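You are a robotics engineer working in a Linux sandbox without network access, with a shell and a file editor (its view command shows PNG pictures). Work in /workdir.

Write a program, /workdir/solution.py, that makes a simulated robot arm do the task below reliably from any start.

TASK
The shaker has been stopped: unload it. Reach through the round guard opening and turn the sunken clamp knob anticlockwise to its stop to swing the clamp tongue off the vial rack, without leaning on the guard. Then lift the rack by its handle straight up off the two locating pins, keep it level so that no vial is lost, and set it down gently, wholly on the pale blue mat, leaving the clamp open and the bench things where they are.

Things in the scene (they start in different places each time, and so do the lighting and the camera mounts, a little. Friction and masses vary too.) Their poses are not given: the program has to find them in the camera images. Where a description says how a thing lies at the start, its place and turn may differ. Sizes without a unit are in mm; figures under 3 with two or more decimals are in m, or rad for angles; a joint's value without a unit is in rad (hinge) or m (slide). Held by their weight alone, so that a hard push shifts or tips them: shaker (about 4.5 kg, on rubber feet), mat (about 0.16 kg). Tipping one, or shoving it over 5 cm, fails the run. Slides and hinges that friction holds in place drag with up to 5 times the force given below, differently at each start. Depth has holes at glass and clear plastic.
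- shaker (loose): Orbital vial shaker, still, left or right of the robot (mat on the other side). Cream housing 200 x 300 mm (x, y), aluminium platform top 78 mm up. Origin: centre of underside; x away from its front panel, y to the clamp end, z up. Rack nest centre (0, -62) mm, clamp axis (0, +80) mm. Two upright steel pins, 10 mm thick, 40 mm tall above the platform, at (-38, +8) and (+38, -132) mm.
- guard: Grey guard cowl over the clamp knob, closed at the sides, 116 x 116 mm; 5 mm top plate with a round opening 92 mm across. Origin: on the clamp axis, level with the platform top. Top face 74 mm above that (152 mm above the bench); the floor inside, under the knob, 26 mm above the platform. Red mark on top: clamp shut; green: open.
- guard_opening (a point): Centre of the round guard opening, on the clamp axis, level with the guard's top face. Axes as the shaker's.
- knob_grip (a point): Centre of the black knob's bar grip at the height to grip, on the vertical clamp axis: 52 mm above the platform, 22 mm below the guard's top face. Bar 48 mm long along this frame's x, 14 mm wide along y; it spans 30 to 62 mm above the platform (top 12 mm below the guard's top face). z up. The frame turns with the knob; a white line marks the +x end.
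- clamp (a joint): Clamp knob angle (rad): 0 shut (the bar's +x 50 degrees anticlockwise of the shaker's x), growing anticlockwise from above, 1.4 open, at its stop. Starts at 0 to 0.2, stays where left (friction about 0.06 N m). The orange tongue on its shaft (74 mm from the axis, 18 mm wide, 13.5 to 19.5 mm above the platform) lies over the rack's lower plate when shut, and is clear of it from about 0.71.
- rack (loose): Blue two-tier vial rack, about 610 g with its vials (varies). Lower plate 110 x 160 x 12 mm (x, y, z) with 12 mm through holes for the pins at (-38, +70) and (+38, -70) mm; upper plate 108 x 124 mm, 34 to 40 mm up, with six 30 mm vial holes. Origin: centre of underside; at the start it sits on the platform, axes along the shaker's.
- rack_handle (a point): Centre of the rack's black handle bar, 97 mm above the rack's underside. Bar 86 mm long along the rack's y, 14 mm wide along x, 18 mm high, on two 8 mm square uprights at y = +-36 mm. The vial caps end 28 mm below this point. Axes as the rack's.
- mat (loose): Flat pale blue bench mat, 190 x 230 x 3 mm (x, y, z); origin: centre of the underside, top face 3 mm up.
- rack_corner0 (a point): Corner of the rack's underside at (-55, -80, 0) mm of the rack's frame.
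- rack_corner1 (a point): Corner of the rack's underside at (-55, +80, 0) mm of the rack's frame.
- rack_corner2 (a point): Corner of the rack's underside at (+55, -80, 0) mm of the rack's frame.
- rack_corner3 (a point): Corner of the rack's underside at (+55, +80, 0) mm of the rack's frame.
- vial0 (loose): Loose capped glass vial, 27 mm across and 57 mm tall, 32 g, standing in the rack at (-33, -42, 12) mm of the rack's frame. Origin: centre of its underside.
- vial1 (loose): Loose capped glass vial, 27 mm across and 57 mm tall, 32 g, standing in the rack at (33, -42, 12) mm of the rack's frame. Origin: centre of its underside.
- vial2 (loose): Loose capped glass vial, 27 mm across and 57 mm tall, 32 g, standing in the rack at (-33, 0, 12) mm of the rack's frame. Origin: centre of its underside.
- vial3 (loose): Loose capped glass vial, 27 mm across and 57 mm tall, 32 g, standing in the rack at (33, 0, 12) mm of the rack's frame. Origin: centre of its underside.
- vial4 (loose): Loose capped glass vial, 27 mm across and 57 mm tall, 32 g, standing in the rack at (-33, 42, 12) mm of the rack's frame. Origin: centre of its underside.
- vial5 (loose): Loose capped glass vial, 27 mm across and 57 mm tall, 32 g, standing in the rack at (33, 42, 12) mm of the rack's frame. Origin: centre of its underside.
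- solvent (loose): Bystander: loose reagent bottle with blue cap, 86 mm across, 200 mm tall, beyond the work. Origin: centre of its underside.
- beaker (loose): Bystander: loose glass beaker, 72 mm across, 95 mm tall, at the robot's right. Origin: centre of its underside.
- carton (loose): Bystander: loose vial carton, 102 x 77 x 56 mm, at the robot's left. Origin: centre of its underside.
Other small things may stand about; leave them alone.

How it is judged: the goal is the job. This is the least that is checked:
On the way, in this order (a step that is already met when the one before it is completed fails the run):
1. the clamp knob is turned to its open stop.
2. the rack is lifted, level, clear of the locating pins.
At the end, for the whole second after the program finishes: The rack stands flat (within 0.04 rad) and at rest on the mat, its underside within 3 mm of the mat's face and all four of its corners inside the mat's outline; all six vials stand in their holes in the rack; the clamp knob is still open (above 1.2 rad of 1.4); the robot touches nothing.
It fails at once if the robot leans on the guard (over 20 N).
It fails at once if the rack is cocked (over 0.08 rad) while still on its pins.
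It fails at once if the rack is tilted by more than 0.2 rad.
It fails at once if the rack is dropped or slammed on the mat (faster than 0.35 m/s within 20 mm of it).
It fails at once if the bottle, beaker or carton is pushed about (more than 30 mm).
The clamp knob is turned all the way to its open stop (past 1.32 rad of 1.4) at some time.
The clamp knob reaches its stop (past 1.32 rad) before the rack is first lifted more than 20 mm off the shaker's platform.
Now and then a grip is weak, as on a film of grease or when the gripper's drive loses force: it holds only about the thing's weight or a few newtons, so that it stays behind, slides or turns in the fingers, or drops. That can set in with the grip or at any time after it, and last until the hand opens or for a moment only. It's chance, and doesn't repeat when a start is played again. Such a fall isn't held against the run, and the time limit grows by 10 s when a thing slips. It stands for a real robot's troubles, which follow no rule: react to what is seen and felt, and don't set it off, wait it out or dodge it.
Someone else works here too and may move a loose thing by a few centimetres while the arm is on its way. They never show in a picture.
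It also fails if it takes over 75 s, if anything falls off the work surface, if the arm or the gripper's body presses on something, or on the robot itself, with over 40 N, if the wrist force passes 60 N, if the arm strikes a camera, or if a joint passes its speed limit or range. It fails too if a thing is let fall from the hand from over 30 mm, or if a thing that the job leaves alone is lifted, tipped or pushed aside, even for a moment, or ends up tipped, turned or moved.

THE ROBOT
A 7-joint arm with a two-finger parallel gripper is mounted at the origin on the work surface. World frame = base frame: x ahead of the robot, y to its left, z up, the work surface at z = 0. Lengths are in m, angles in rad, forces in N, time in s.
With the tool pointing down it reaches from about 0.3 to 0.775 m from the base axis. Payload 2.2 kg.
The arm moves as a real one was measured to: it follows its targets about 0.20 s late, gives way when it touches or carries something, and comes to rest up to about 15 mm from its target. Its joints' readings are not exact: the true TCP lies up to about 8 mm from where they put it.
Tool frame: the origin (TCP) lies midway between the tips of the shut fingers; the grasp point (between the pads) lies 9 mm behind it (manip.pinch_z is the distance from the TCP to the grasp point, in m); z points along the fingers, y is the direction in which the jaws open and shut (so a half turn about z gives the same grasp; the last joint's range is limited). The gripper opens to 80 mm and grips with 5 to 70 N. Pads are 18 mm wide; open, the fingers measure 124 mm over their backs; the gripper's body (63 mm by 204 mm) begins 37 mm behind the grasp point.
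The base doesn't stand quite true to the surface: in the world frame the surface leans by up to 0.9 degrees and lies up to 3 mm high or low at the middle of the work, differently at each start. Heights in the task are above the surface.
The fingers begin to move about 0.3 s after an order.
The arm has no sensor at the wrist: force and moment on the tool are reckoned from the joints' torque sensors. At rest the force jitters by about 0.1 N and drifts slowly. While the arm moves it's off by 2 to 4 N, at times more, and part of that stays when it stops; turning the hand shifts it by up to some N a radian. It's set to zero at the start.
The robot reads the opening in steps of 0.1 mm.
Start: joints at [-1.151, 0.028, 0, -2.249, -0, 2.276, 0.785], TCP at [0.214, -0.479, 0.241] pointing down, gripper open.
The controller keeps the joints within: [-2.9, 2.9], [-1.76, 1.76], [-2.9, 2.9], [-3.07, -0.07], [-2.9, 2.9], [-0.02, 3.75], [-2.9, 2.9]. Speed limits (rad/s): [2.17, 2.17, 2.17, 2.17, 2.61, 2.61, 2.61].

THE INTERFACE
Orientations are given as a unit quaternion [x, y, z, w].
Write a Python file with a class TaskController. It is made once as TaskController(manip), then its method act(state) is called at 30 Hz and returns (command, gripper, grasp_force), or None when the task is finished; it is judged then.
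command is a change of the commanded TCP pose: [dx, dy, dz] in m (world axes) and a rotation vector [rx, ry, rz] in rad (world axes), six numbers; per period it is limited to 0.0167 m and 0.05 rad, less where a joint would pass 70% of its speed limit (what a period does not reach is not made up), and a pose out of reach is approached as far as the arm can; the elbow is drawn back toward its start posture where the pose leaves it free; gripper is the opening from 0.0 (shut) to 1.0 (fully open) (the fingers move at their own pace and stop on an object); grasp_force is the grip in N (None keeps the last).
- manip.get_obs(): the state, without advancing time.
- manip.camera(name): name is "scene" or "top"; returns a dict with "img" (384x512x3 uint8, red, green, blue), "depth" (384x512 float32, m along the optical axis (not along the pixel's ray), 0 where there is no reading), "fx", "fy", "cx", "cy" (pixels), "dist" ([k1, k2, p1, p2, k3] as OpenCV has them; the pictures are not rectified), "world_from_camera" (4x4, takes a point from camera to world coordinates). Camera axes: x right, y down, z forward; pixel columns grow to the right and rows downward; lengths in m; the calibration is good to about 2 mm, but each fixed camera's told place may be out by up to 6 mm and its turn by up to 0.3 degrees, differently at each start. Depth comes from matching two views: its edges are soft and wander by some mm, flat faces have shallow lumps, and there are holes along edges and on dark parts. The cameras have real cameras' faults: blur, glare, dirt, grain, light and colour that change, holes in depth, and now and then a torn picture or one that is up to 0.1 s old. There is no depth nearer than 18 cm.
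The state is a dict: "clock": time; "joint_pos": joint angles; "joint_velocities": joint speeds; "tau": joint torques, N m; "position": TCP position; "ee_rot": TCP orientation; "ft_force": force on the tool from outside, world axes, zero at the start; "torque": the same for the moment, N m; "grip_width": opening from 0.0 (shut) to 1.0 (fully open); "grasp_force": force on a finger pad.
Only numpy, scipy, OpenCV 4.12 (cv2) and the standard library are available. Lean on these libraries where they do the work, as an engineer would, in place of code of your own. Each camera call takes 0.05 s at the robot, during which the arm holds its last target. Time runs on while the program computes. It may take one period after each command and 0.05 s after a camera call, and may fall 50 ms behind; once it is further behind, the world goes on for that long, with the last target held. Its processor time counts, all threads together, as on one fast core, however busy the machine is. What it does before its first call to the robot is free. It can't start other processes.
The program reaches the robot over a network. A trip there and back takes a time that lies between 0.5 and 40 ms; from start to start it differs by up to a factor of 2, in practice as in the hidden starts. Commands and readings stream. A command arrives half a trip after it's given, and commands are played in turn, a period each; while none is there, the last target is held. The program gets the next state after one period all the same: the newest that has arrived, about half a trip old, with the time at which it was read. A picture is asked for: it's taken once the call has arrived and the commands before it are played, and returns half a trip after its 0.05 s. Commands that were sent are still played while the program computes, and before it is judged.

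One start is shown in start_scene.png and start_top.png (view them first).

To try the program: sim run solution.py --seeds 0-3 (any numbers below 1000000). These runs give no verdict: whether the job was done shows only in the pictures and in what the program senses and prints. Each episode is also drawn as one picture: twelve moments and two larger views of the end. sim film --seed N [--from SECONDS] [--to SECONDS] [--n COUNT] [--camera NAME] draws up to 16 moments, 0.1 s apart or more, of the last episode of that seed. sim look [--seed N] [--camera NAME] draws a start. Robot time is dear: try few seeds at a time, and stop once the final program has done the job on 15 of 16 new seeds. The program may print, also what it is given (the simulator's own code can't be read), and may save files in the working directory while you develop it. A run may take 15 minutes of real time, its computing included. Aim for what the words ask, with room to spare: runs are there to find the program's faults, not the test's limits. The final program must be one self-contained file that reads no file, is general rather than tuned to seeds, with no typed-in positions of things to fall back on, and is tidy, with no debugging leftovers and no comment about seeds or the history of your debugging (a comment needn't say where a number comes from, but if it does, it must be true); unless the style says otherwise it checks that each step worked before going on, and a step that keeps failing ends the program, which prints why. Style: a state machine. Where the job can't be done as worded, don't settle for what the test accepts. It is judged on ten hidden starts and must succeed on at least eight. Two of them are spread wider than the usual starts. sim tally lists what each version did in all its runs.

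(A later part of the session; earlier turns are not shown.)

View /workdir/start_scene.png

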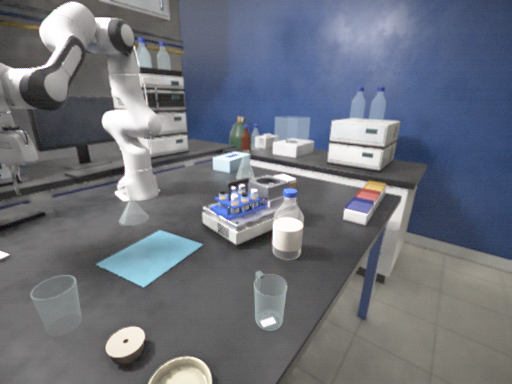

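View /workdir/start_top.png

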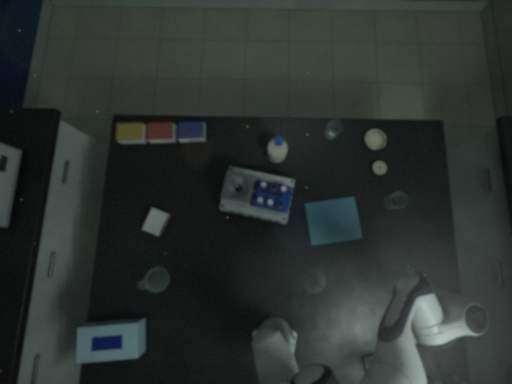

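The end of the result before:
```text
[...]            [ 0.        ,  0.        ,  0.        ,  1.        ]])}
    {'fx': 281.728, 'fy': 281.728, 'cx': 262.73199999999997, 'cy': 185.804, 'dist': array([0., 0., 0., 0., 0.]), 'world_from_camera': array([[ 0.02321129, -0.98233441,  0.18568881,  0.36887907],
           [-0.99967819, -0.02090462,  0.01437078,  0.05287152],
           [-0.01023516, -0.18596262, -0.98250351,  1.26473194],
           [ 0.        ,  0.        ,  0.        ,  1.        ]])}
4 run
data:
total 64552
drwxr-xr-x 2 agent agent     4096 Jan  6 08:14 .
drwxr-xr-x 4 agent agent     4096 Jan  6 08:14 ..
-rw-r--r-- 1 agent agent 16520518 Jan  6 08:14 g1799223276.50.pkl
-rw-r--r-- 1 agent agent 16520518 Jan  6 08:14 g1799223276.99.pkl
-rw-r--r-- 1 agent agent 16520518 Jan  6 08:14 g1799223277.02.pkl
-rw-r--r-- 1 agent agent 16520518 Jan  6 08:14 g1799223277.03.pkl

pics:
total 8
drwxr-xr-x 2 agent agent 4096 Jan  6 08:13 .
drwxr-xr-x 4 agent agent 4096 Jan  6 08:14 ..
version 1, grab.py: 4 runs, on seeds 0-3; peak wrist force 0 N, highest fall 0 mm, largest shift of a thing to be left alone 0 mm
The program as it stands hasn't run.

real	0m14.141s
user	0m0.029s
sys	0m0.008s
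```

```bash
cd /workdir; ls -la pics . ; cat > v1.py <<'E'
import pickle,glob,numpy as np,cv2
rows=[]
for f in sorted(glob.glob('data/g*.pkl')):
    fr,st=pickle.load(open(f,'rb'))
    row=[]
    for n in ['top','scene']:
        c=fr[n][0]; T=c['world_from_camera']
        img=np.median([x['img'] for x in fr[n]],0)
        D=np.array([x['depth'] for x in fr[n]]);D[D==0]=np.nan
        d=np.nanmedian(D,0)
        v,u=np.mgrid[:384,:512]
        P=np.stack([(u-c['cx'])/c['fx']*d,(v-c['cy'])/c['fy']*d,d],-1)@T[:3,:3].T+T[:3,3]
        z=np.nan_to_num(np.clip((P[...,2]+.02)/.22,0,1))
        zc=cv2.applyColorMap((z*255).astype(np.uint8),cv2.COLORMAP_TURBO); zc[np.isnan(d)]=0
        img=np.clip(img*(110/img.mean())**.7,0,255).astype(np.uint8)[...,::-1]
        row+= [img,zc]
    rows.append(np.hstack(row))
cv2.imwrite('o.png',np.vstack(rows))
E
python3 v1.py 2>/dev/null
```

View /workdir/o.png

```text
.:
total 520
drwxr-xr-x  4 agent agent   4096 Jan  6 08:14 .
drwxr-xr-x 23 root  root    4096 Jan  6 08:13 ..
drwxr-xr-x  2 agent agent   4096 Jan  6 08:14 data
-rw-r--r--  1 agent agent    538 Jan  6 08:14 grab.py
drwxr-xr-x  2 agent agent   4096 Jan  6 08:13 pics
-rw-r--r--  1 agent agent 284588 Jan  1  1970 start_scene.png
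-rw-r--r--  1 agent agent 224422 Jan  1  1970 start_top.png

pics:
total 8
drwxr-xr-x 2 agent agent 4096 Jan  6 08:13 .
drwxr-xr-x 4 agent agent 4096 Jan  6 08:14 ..
```

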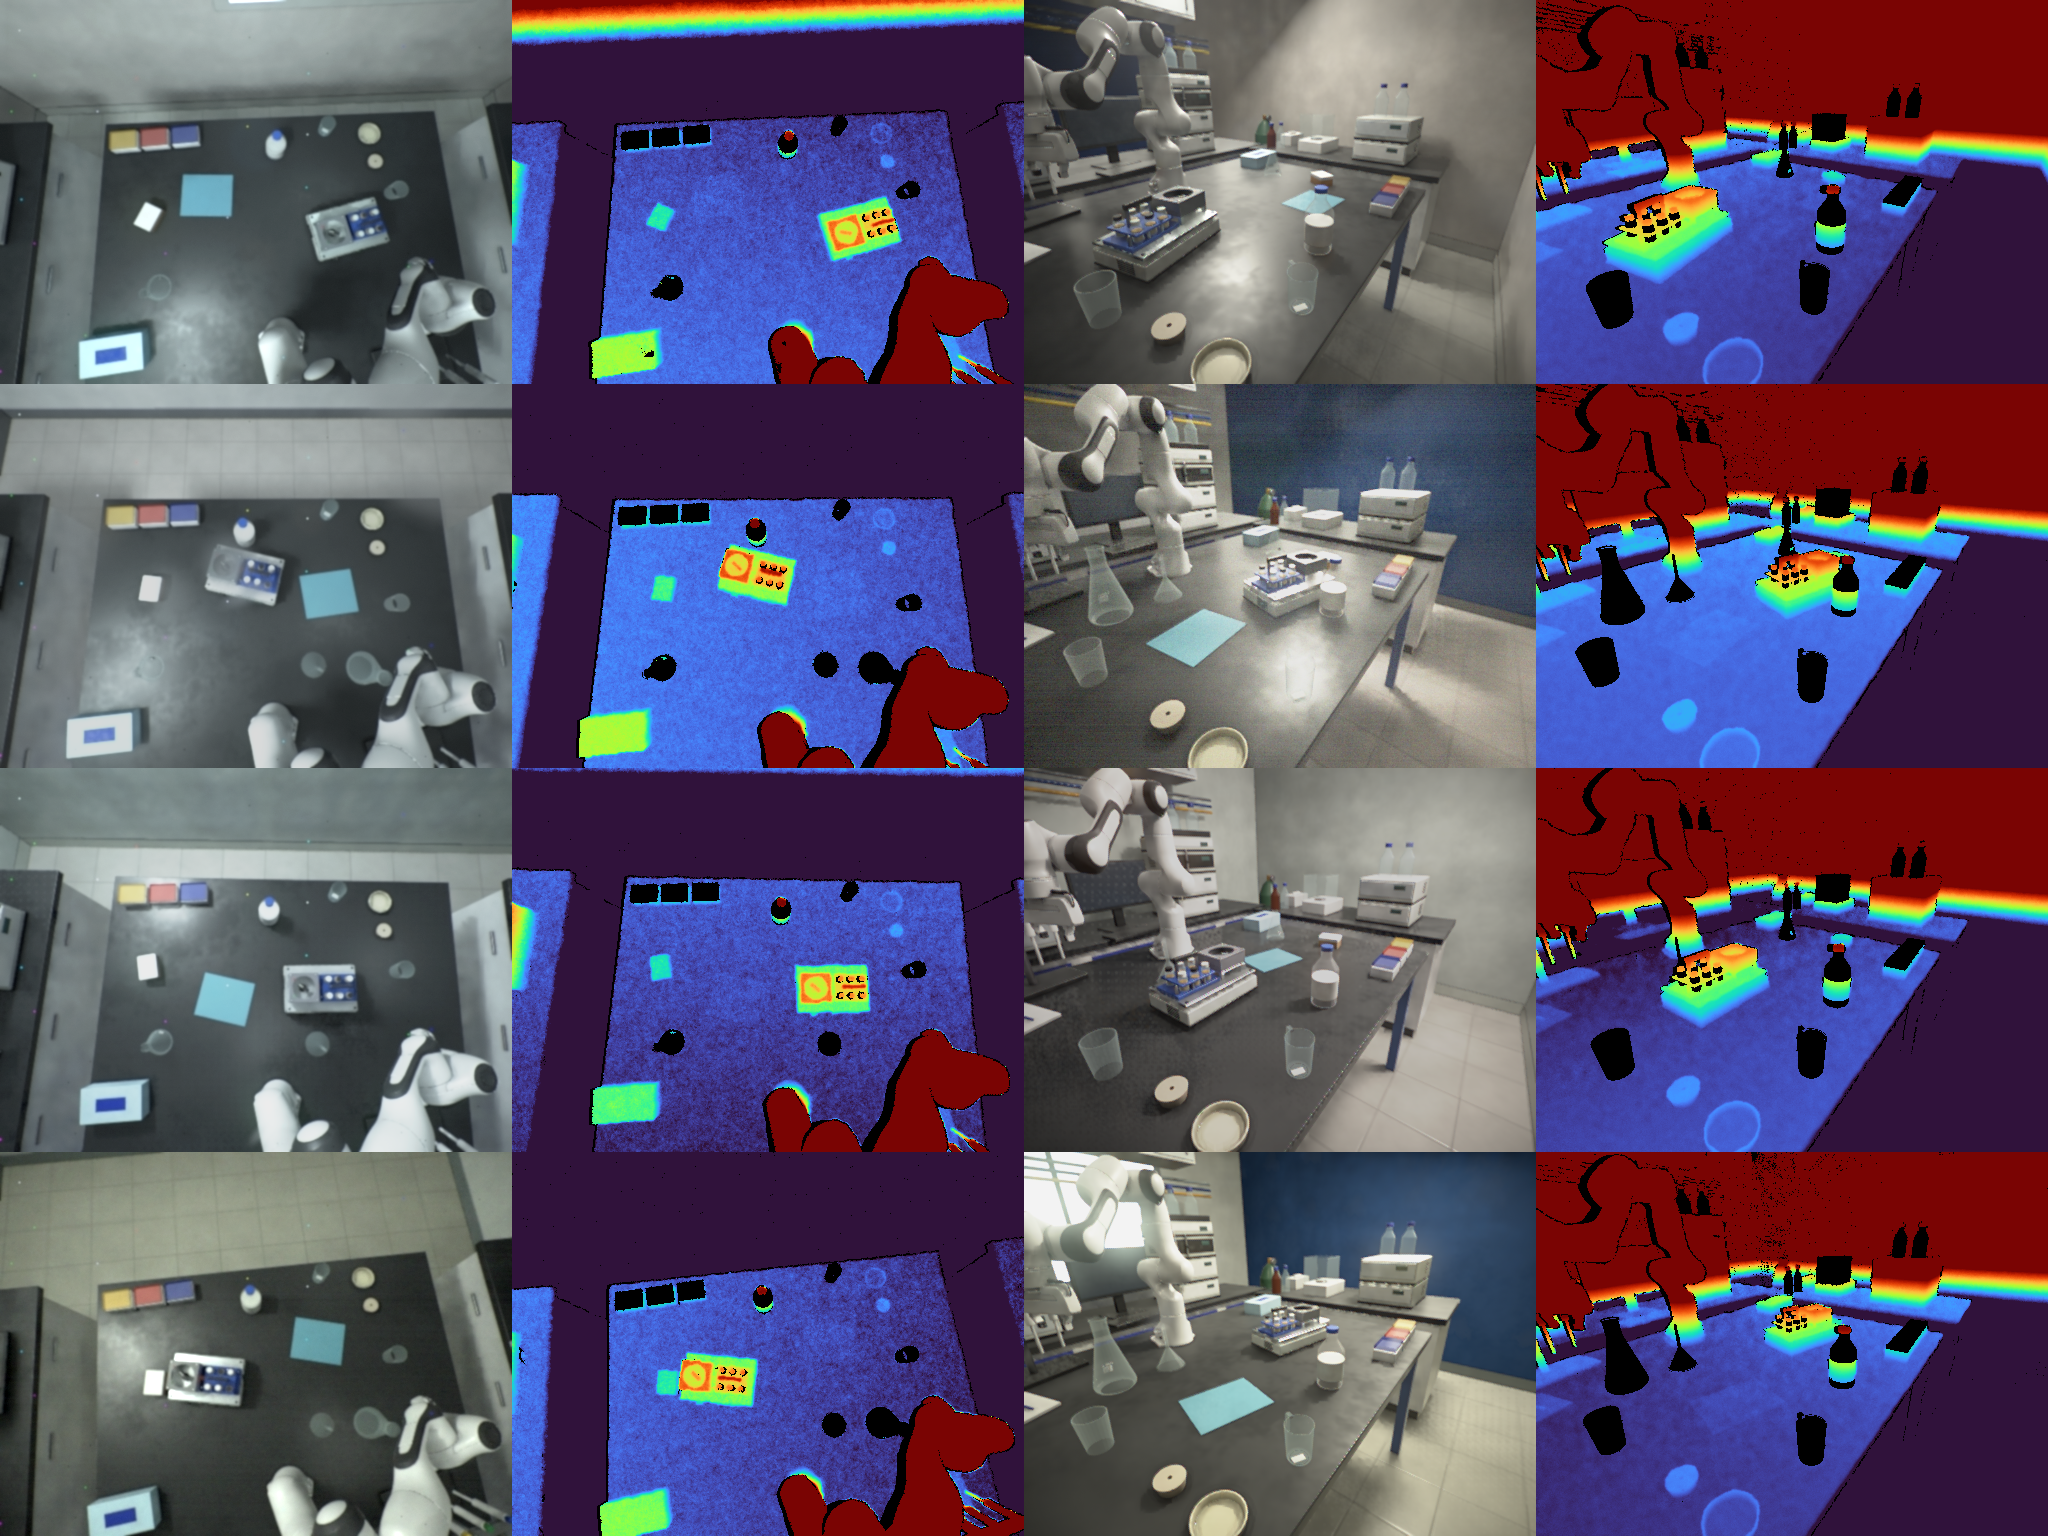

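```bash
cd /workdir; cat > v2.py <<'E'
import pickle,glob,numpy as np,cv2
rows=[]
for f in sorted(glob.glob('data/g*.pkl')):
    fr,st=pickle.load(open(f,'rb'))
    row=[]
    for n in ['top','scene']:
        c=fr[n][0]; T=c['world_from_camera']
        img=np.median([x['img'] for x in fr[n]],0)
        D=np.array([x['depth'] for x in fr[n]]);D[D==0]=np.nan
        d=np.nanmedian(D,0)
        v,u=np.mgrid[:384,:512]
        P=np.stack([(u-c['cx'])/c['fx']*d,(v-c['cy'])/c['fy']*d,d],-1)@T[:3,:3].T+T[:3,3]
        if n=='top':
            m=(P[...,2]>.07)&(P[...,2]<.19)&(P[...,0]>.35)&(P[...,0]<.8)&(abs(P[...,1])<.5)
            k,l,s,ce=cv2.connectedComponentsWithStats(m.astype(np.uint8)); i=1+np.argmax(s[1:,4]); C=np.median(P[l==i],0); print(C, np.nanmedian(np.nanstd(D,0)[l==i]))
        q=(C-T[:3,3])@T[:3,:3]; uu=int(q[0]/q[2]*c['fx']+c['cx']);vv=int(q[1]/q[2]*c['fy']+c['cy'])
        r=50 if n=='top' else 70
        z=np.nan_to_num(np.clip((P[...,2]-.06)/.14,0,1))
        zc=cv2.applyColorMap((z*255).astype(np.uint8),cv2.COLORMAP_TURBO); zc[np.isnan(d)]=0
        img=np.clip(img*(110/img.mean())**.7,0,255).astype(np.uint8)[...,::-1]
        row+= [cv2.resize(a[vv-r*3//4:vv+r*3//4,uu-r:uu+r],(500,375),interpolation=cv2.INTER_NEAREST) for a in (img,zc)]
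    rows.append(np.hstack(row))
cv2.imwrite('o.png',np.vstack(rows))
E
python3 v2.py 2>/dev/null
```

View /workdir/o.png

```text
[ 0.42773007 -0.28054618  0.10946201] 0.004571248
[0.58798724 0.12684439 0.11210902] 0.004604919
[ 0.44899702 -0.16395167  0.10344021] 0.004766519
[0.46761854 0.30789135 0.10542902] 0.004498872
```

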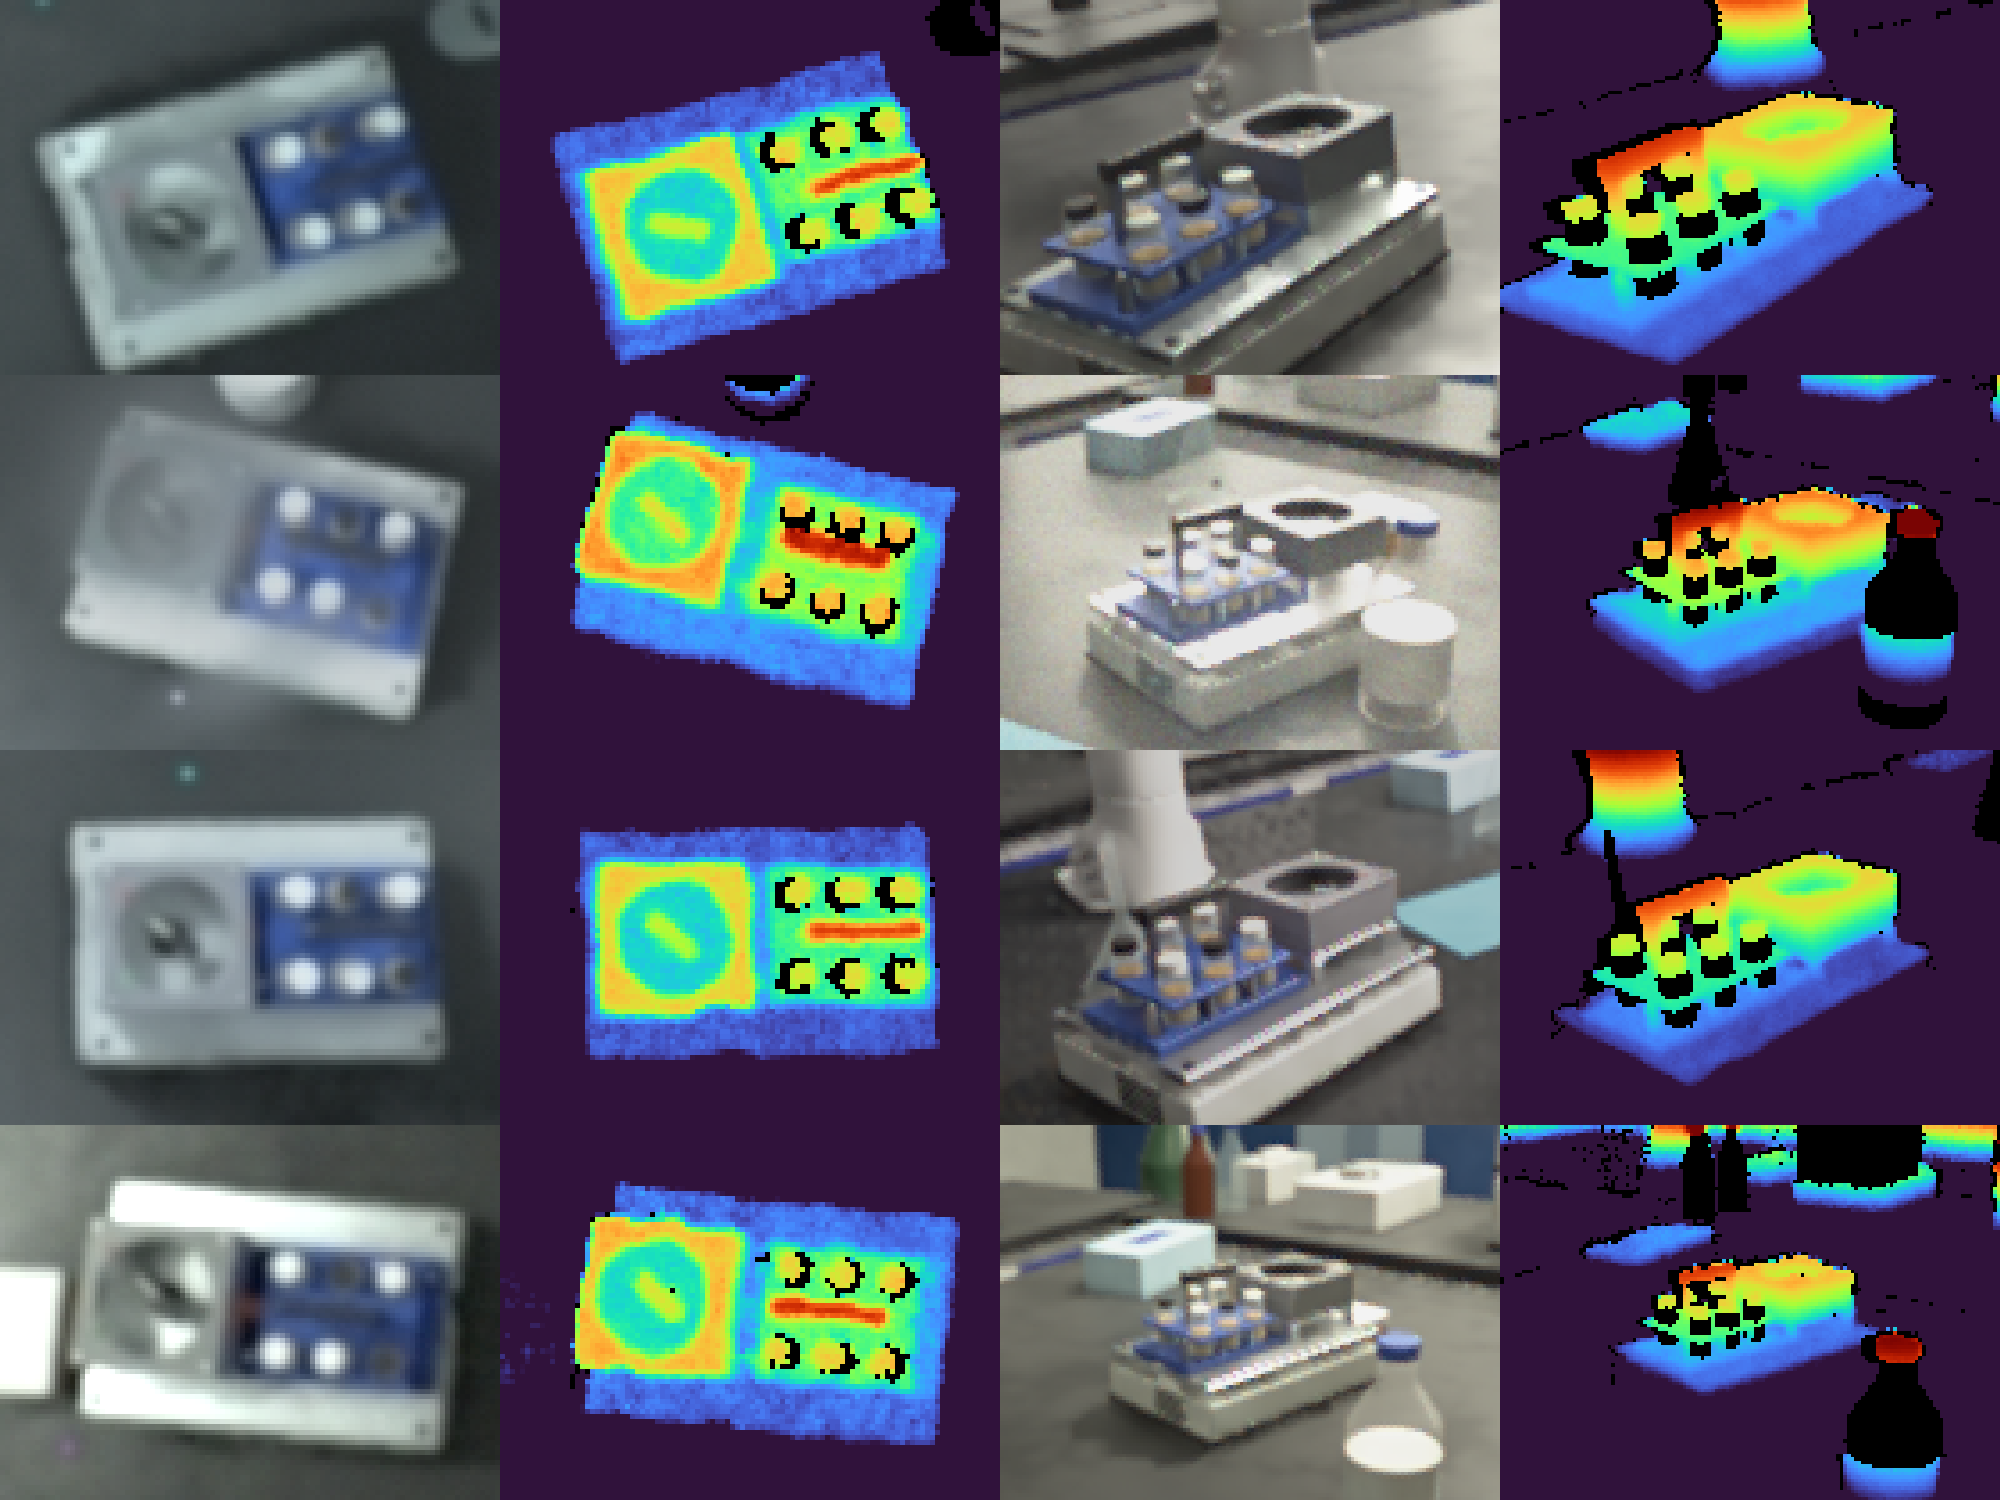

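```bash
cd /workdir; cat > v3.py <<'E'
import pickle,glob,numpy as np,cv2
np.set_printoptions(linewidth=250,precision=0,suppress=True)
f=sorted(glob.glob('data/g*.pkl'))[2]
fr,st=pickle.load(open(f,'rb'))
rows=[]
for n,(v0,u0) in [('top',(180,270)),('scene',(165,110))]:
    D=np.array([x['depth'] for x in fr[n]]);D[D==0]=np.nan
    m=np.nanmean(D,0)
    row=[]
    for d in D[:4]:
        e=(d-m)[v0:v0+100,u0:u0+130]
        row.append(cv2.resize(np.nan_to_num(np.clip(128+e*8000,1,255)).astype(np.uint8),None,fx=4,fy=4,interpolation=0))
    rows.append(np.hstack(row))
    c=fr[n][0];T=c['world_from_camera']
    v,u=np.mgrid[:384,:512]
    row=[]
    for d in (D[0],m):
        P=np.stack([(u-c['cx'])/c['fx']*d,(v-c['cy'])/c['fy']*d,d],-1)@T[:3,:3].T+T[:3,3]
        k=(abs(P[...,2])<.03)&(P[...,0]>.1)&(P[...,0]<.85)&(abs(P[...,1])<.6)
        for i in range(3):
            A=np.c_[P[k][:,:2],np.ones(k.sum())];co=np.linalg.lstsq(A,P[k][:,2],rcond=None)[0]
            r=P[...,2]-P[...,:2]@co[:2]-co[2]; s=r[k].std(); k&=abs(r)<3*s
        print(n,[round(x,4) for x in co],s)
        row.append(cv2.resize(np.nan_to_num(np.clip(128+r*12000,1,255)).astype(np.uint8),(1040,780),interpolation=0))
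    rows.append(np.hstack(row))
    if n=='top':
        print(P[219,275:365,2]*1000); print(P[190:255,305,2]*1000)
cv2.imwrite('o.png',np.vstack(rows))
E
python3 v3.py 2>/dev/null
```

View /workdir/o.png

```text
top [np.float64(0.0149), np.float64(0.001), np.float64(-0.0106)] 0.006115507068941878
top [np.float64(0.0139), np.float64(0.0012), np.float64(-0.0101)] 0.002856739732203545
[ -3.  -8.  -7.  -6.  -4.   0.  -2.  -3.   8.  35.  56.  70.  90. 116. 137. 145. 145. 128. 108. 101. 100.  98. 103. 108. 116. 124. 128. 133. 134. 134. 125. 114. 110. 104. 101.  98. 101. 101.  99. 107. 123. 137. 146. 137. 110.  93.  88.  96. 108.
 115. 115. 114. 117. 122. 133. 147. 165. 171. 171. 169. 167. 169. 173. 172. 174. 173. 169. 168. 168. 164. 168. 168. 166. 167. 166. 165. 164. 160. 140. 111.  80.  31.   2.  -6.  -8.  -4.  -0.  -1.  -4.  -5.]
[ -3.  -1.  -1.  -4.  -4.  -3.  -2.  13.  45.  66.  72.  72.  72.  72.  87. 123. 143. 141. 123. 107. 101. 102. 104. 103. 105. 106. 106. 106. 112. 125. 132. 134. 131. 122. 110. 102. 102. 101. 101. 102. 110. 124. 142. 145. 141. 108.  84.  76.  74.
  74.  73.  73.  76.  70.  50.  27.  17.  -0.  -2.  -3.  -0.  -3.  -2.  -4.  -6.]
scene [np.float64(0.0153), np.float64(0.0023), np.float64(-0.0133)] 0.0022450451882662374
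scene [np.float64(0.0158), np.float64(0.0023), np.float64(-0.0136)] 0.0016560427493304624
```

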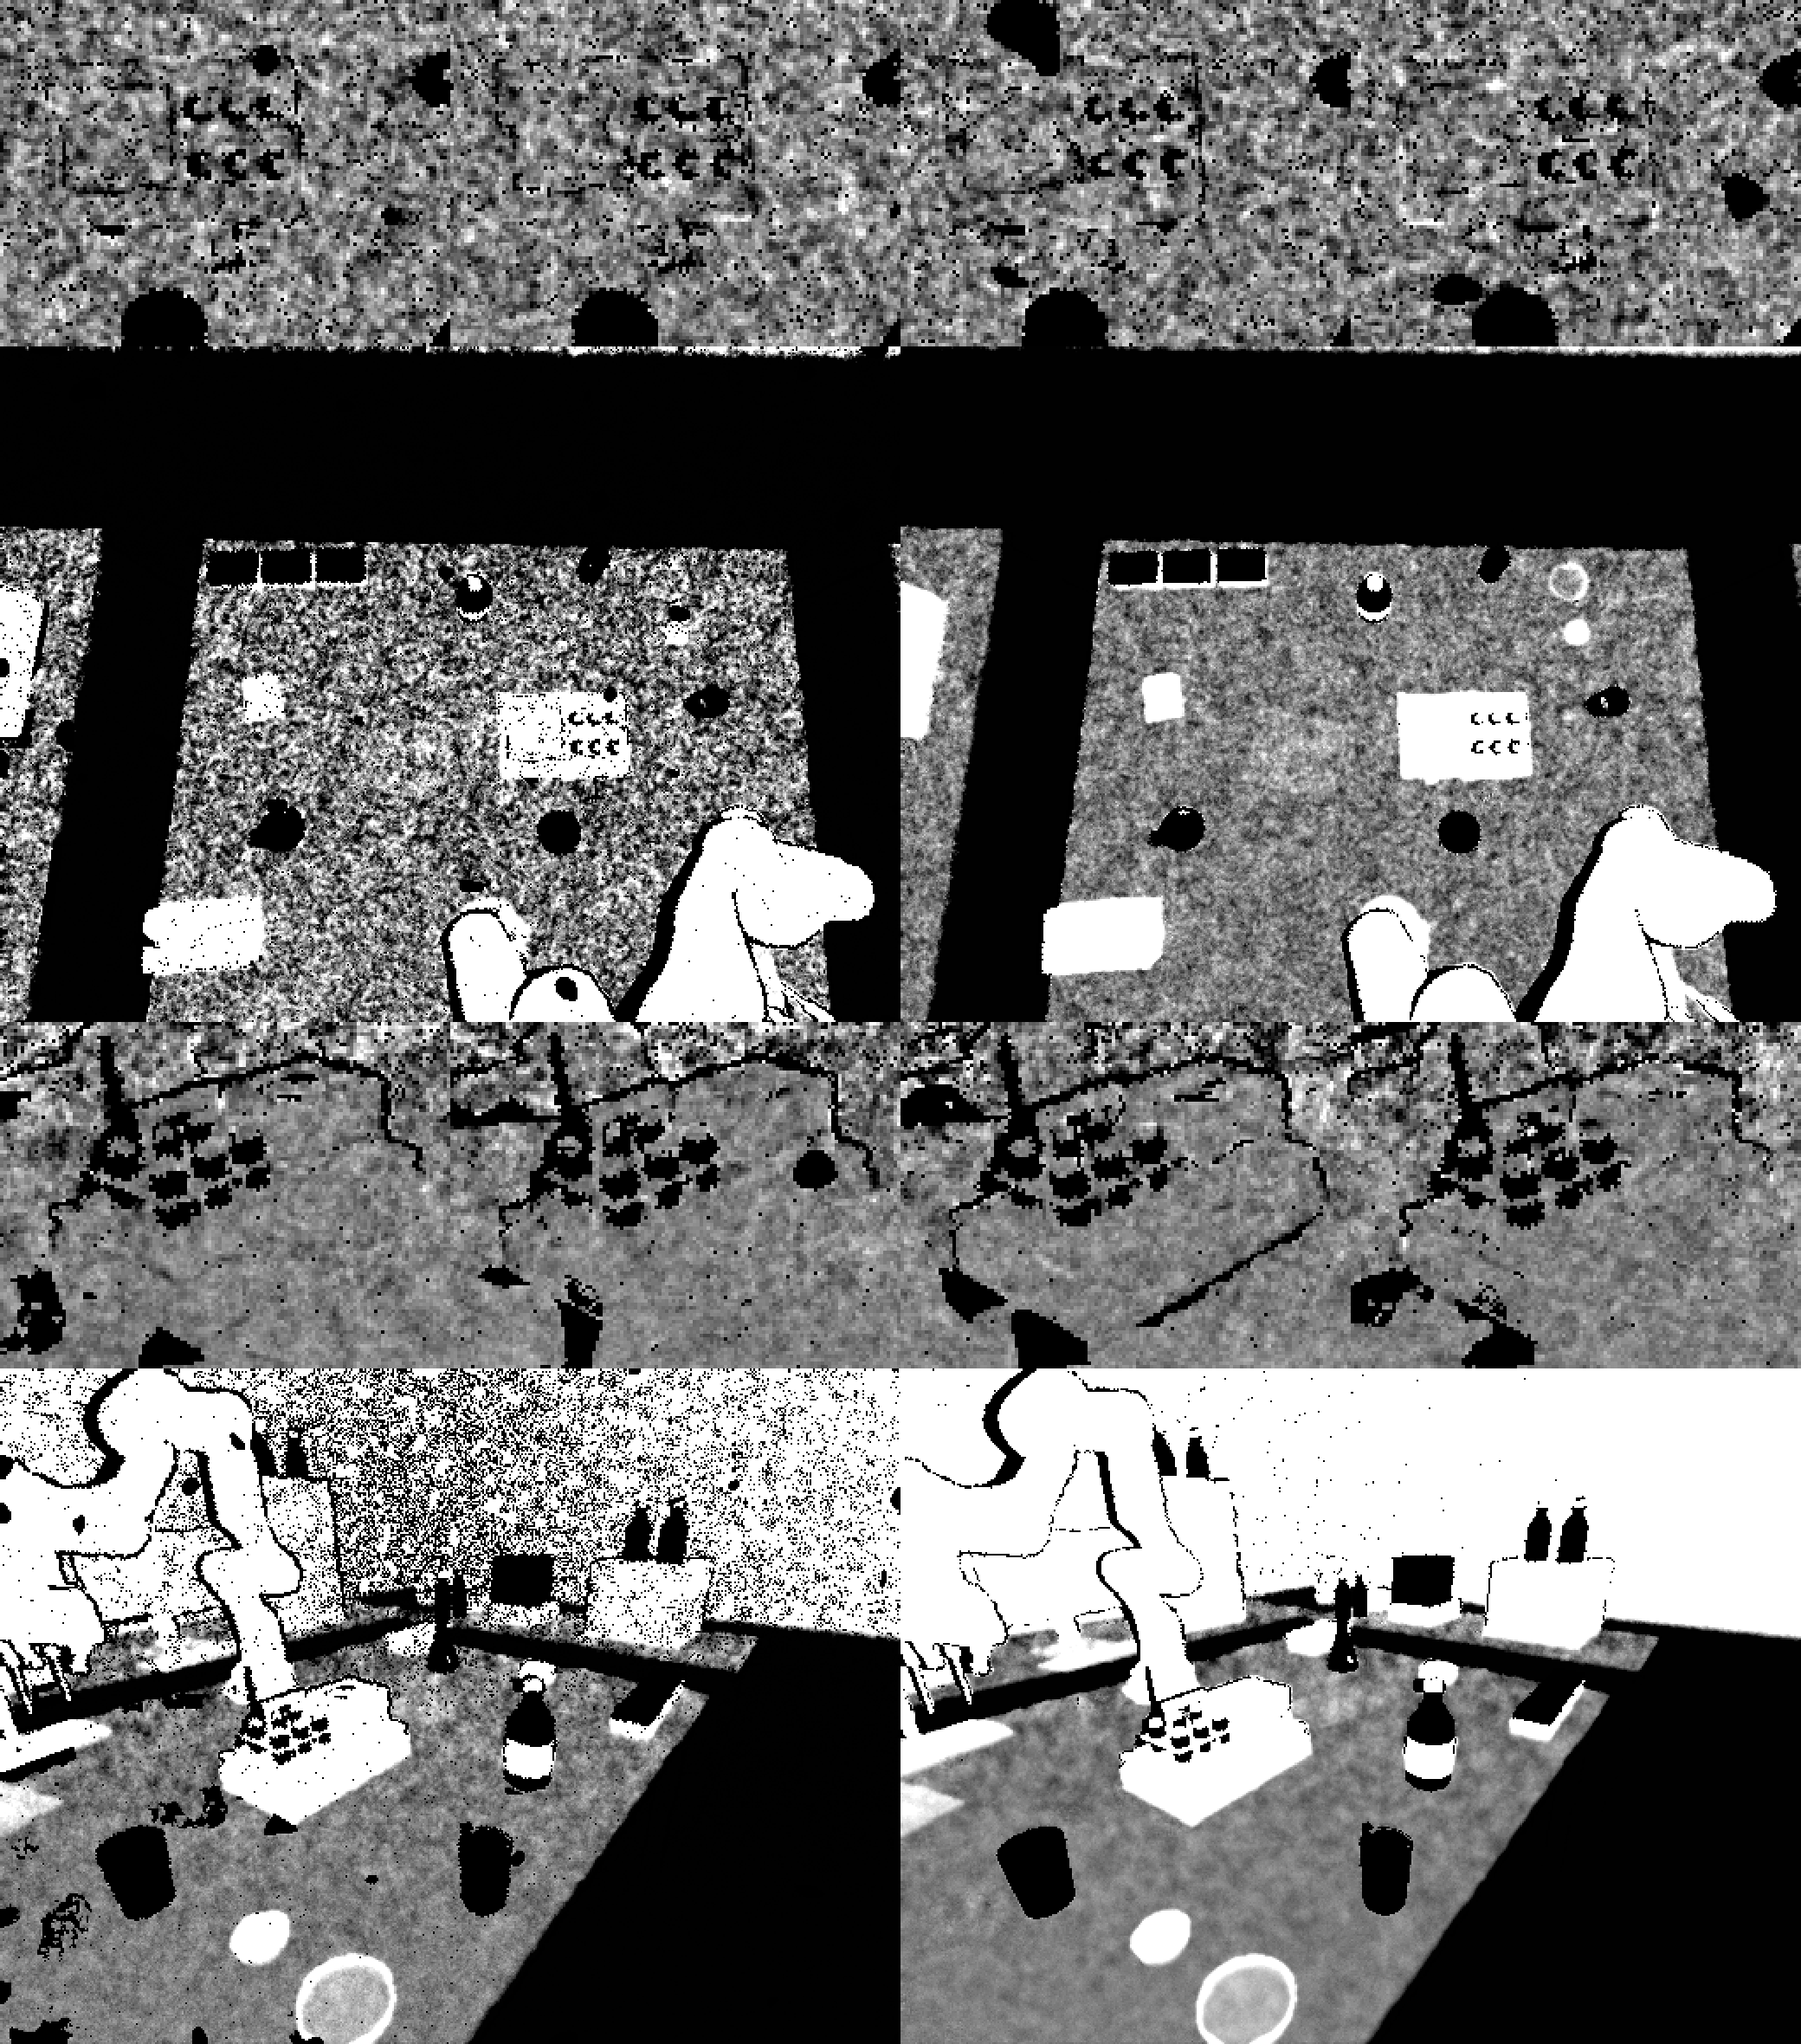

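```bash
cd /workdir; cat > perc.py <<'E'
import numpy as np, cv2
from scipy.spatial.transform import Rotation

def rot_z(a):
    c, s = np.cos(a), np.sin(a)
    return np.array([[c, -s, 0], [s, c, 0], [0, 0, 1.0]])

class View:
    def __init__(self, frames):
        f = frames[0]
        self.K = np.array([[f["fx"], 0, f["cx"]], [0, f["fy"], f["cy"]], [0, 0, 1.0]])
        self.dist = np.asarray(f["dist"], float)
        T = np.asarray(f["world_from_camera"])
        self.R, self.origin = T[:3, :3], T[:3, 3]
        stack = np.stack([g["depth"] for g in frames])
        count = (stack > 0).sum(0)
        ranked = np.sort(stack, 0)
        middle = np.take_along_axis(ranked, np.minimum(len(frames) - (count + 1) // 2, len(frames) - 1)[None], 0)
        agree = (stack > 0) & (np.abs(stack - middle) < 0.03)
        self.depth = ((stack * agree).sum(0) / np.maximum(agree.sum(0), 1)).astype(np.float32)
        self.img = np.mean([g["img"] for g in frames], 0, dtype=np.float32)
        v, u = np.indices(self.depth.shape)
        self.rays = self.rays_at(u, v)
        self.points = self.origin + self.rays * self.depth[..., None]
    def rays_at(self, u, v):
        x=(u-self.K[0,2])/self.K[0,0]; y=(v-self.K[1,2])/self.K[1,1]
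        r2=x*x+y*y; k=1+self.dist[0]*r2+self.dist[1]*r2*r2
        return (np.stack([x/k,y/k,np.ones_like(x)],-1)@self.R.T).astype(np.float32)
    def project(self, pts):
        q=(np.asarray(pts,float).reshape(-1,3)-self.origin)@self.R
        return cv2.projectPoints(q,np.zeros(3),np.zeros(3),self.K,self.dist)[0].reshape(-1,2)

def fit_bench(view):
    p = view.points[::3, ::3][view.depth[::3, ::3] > 0]
    p = p[(p[:, 0] > 0.2) & (p[:, 0] < 0.85) & (np.abs(p[:, 1]) < 0.55)]
    A = np.c_[p[:, :2], np.ones(len(p))]
    plane = np.zeros(3)
    for band in (0.03, 0.015, 0.008, 0.008):
        near = np.abs(p[:, 2] - A @ plane) < band
        plane = np.linalg.lstsq(A[near], p[near, 2], rcond=None)[0]
    return plane

def level(plane):
    n=np.array([-plane[0],-plane[1],1.]);n/=np.linalg.norm(n)
    return Rotation.from_rotvec(np.cross([0,0,1],n)).as_matrix()

def box_span(o, d, centre, size):
    near=None
    for k in range(3):
        a=np.float32(centre[k]-size[k]/2-o[k])/d[k]; b=np.float32(centre[k]+size[k]/2-o[k])/d[k]
        lo,hi=np.minimum(a,b),np.maximum(a,b)
        near,far=(lo,hi) if near is None else (np.maximum(near,lo),np.minimum(far,hi))
    return near,far
def box(o,d,centre,size):
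    n,f=box_span(o,d,centre,size); return np.where(n<f,n,np.float32(np.inf))
def cyl_span(o,d,x,y,r):
    ox,oy=np.float32(o[0]-x),np.float32(o[1]-y)
    a=d[0]**2+d[1]**2+1e-12; b=ox*d[0]+oy*d[1]
    disc=b*b-a*np.float32(ox*ox+oy*oy-r*r); s=np.sqrt(np.maximum(disc,0))
    return (-b-s)/a,(-b+s)/a
def cyl(o,d,x,y,r,z0,z1):
    n,f=cyl_span(o,d,x,y,r)
    a,b=np.float32(z0-o[2])/d[2],np.float32(z1-o[2])/d[2]
    n=np.maximum(n,np.minimum(a,b));f=np.minimum(f,np.maximum(a,b))
    return np.where(n<f,n,np.float32(np.inf))
PL=.078
def cast_rack(o,d):
    t=[box(o,d,(0,0,.006),(.11,.16,.012)),box(o,d,(0,0,.037),(.108,.124,.006)),box(o,d,(0,0,.097),(.014,.086,.018))]
    t+=[box(o,d,(0,y,.064),(.008,.008,.048)) for y in(-.036,.036)]
    t+=[cyl(o,d,x,y,.0135,.012,.069) for x in(-.033,.033) for y in(-.042,0,.042)]
    return np.minimum.reduce(t)
def cast_shaker(o,d,knob,rack=True):
    t=[box(o,d,(0,0,.039),(.2,.3,.078))]
    g=box(o,d,(0,.08,PL+.048),(.116,.116,.052))
    top=np.float32(PL+.074-o[2])/d[2]
    hole=np.hypot(o[0]+top*d[0],o[1]+top*d[1]-.08)<.046
    rim=cyl_span(o,d,0,.08,.046)[1]
    inner=box_span(o,d,(0,.08,PL+.05),(.108,.108,.048))[1]
    inner=np.where(o[2]+rim*d[2]>PL+.069,rim,inner)
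    Rk=rot_z(np.radians(50)+knob)
    k=box((o-[0,.08,0])@Rk,(Rk.T.astype(np.float32)@d),(0,0,PL+.046),(.048,.014,.032))
    t.append(np.where(hole,np.minimum(inner,k),g))
    if rack: t.append(cast_rack(o-[0,-.062,PL],d))
    return np.minimum.reduce(t)

def coarse_shaker(view,plane):
    cell=.006; x0,y0=.1,-.75; nx,ny=150,250
    p=view.points[view.depth>0]; h=p[:,2]-p[:,:2]@plane[:2]-plane[2]
    i=((p[:,0]-x0)/cell).astype(int);j=((p[:,1]-y0)/cell).astype(int)
    ok=(i>=0)&(i<nx)&(j>=0)&(j<ny)&(h>-.03)&(h<.21)
    H=np.full((nx,ny),np.nan,np.float32); np.fmax.at(H,(i[ok],j[ok]),h[ok])
    seen=np.isfinite(H); H=np.nan_to_num(H)
    body=(np.where(H>.055,1,-1)*seen).astype(np.float32); ring=(np.where(H>.128,1,-1)*seen).astype(np.float32)
    r=36; g=np.arange(-r,r+1)*cell; X,Y=np.meshgrid(g,g,indexing='ij')
    best=(-1e9,)
    for yaw in np.arange(-np.pi,np.pi,np.radians(7.5)):
        x=X*np.cos(yaw)+Y*np.sin(yaw); y=-X*np.sin(yaw)+Y*np.cos(yaw)
        tb=np.where((abs(x)<.1)&(abs(y)<.15),1,np.where((abs(x)<.125)&(abs(y)<.175),-1,0)).astype(np.float32)
        tr=np.where((abs(x)<.058)&(abs(y-.08)<.058),np.where(np.hypot(x,y-.08)>.046,1,-1),0).astype(np.float32)
        s=(cv2.filter2D(body,-1,tb,borderType=0)/abs(tb).sum()+cv2.filter2D(ring,-1,tr,borderType=0)/abs(tr).sum())/2
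        a,b=np.unravel_index(s.argmax(),s.shape)
        if s[a,b]>best[0]: best=(s[a,b],x0+(a+.5)*cell,y0+(b+.5)*cell,yaw)
    return best
E
cat > t1.py <<'E'
from perc import *
import pickle,glob,time
from scipy.optimize import least_squares
rows=[]
for f in sorted(glob.glob('data/g*.pkl')):
    fr,st=pickle.load(open(f,'rb'));row=[]
    for n in ['top','scene']:
        t0=time.process_time();V=View(fr[n]);pl=fit_bench(V);t1=time.process_time()
        if n=='top': c=coarse_shaker(V,pl);print(c,t1-t0,time.process_time()-t1)
        L=level(pl)
        p0=np.array([c[1],c[2],pl@[c[1],c[2],1]])
        uv=V.project([p0+rot_z(c[3])@[x,y,z] for x in(-.12,.12) for y in(-.17,.17) for z in (0,.18)])
        u0,v0=uv.min(0).astype(int);u1,v1=uv.max(0).astype(int)
        vv,uu=np.mgrid[2*v0:2*v1,2*u0:2*u1]/2-.25
        rays=V.rays_at(uu,vv);sh=uu.shape;rays=rays.reshape(-1,3).T
        D=V.depth[v0:v1,u0:u1]
        bench=(pl@[V.origin[0],V.origin[1],1]-V.origin[2])/(rays[2]-pl[0]*rays[0]-pl[1]*rays[1])
        def rend(q):
            R=L@rot_z(q[3]);p=p0+q[:3]
            t=cast_shaker((V.origin-p)@R,(R.T@rays).astype(np.float32),q[4])
            t=np.minimum(t,bench).reshape(sh).astype(np.float32)
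            return cv2.GaussianBlur(cv2.resize(t,(u1-u0,v1-v0),interpolation=cv2.INTER_AREA),(0,0),q[5])
        def res(q): return np.where(D>0,rend(q)-D,0).ravel()
        def jac(q):
            return np.stack([(res(q+e)-res(q-e))/2/e.sum() for e in np.diag([.001,.001,.001,.01,.05,.1])],1)
        r=least_squares(res,[0,0,0,c[3],.1,1],jac,loss='cauchy',f_scale=.008,x_scale=[.001,.001,.001,.01,.05,.1],max_nfev=20)
        print(n,(p0+r.x[:3]).round(4),r.x[2:].round(4),pl.round(4))
        e=res(r.x).reshape(D.shape)
        row.append(cv2.resize(np.clip(128+e*5000,0,255).astype(np.uint8),(600,450),interpolation=0))
    rows.append(np.hstack(row))
cv2.imwrite('o.png',np.vstack(rows))
E
OMP_NUM_THREADS=1 python3 t1.py
```

View /workdir/o.png

```text
(np.float32(0.76300424), np.float64(0.42100000000000004), np.float64(-0.291), np.float64(0.2617993877991456)) 0.06062557299999993 0.272849487
top [ 0.4202 -0.2897 -0.0025] [-0.0011  0.23    0.259   0.958 ] [-0.0135  0.0041  0.0055]
scene [ 0.422  -0.2987 -0.0013] [0.0005 0.222  0.2263 0.3728] [-0.0109  0.0021  0.0034]
(np.float32(0.78101605), np.float64(0.601), np.float64(0.11699999999999999), np.float64(-0.2617993877991527)) 0.04511155499999964 0.23266323499999997
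top [0.6019 0.1202 0.0055] [-0.0021 -0.2513  0.1394  0.9714] [-0.0003  0.01    0.0066]
scene [0.5981 0.1185 0.0124] [-2.0000e-04 -2.5180e-01 -1.1963e+00  4.3010e-01] [-0.005   0.012   0.0141]
(np.float32(0.79539734), np.float64(0.45100000000000007), np.float64(-0.17699999999999994), np.float64(-3.552713678800501e-15)) 0.028275776000000086 0.21565748399999984
top [ 0.4543 -0.1749 -0.004 ] [ 0.      0.0432 -0.0771  0.8679] [ 0.0137  0.0013 -0.0099]
scene [ 0.4538 -0.1711 -0.0074] [-0.0004  0.0414  0.0664  0.3992] [ 0.016   0.0029 -0.0138]
(np.float32(0.74635875), np.float64(0.469), np.float64(0.30299999999999994), np.float64(-0.2617993877991527)) 0.030986650000000004 0.23747424200000022
top [0.4731 0.301  0.    ] [ 5.000e-04 -2.069e-01  2.620e-02  9.672e-01] [ 0.0061  0.0105 -0.0066]
scene [0.4617 0.305  0.0016] [-9.0000e-04 -2.1830e-01  2.0707e+00  4.7930e-01] [ 0.0036  0.0162 -0.0041]
```

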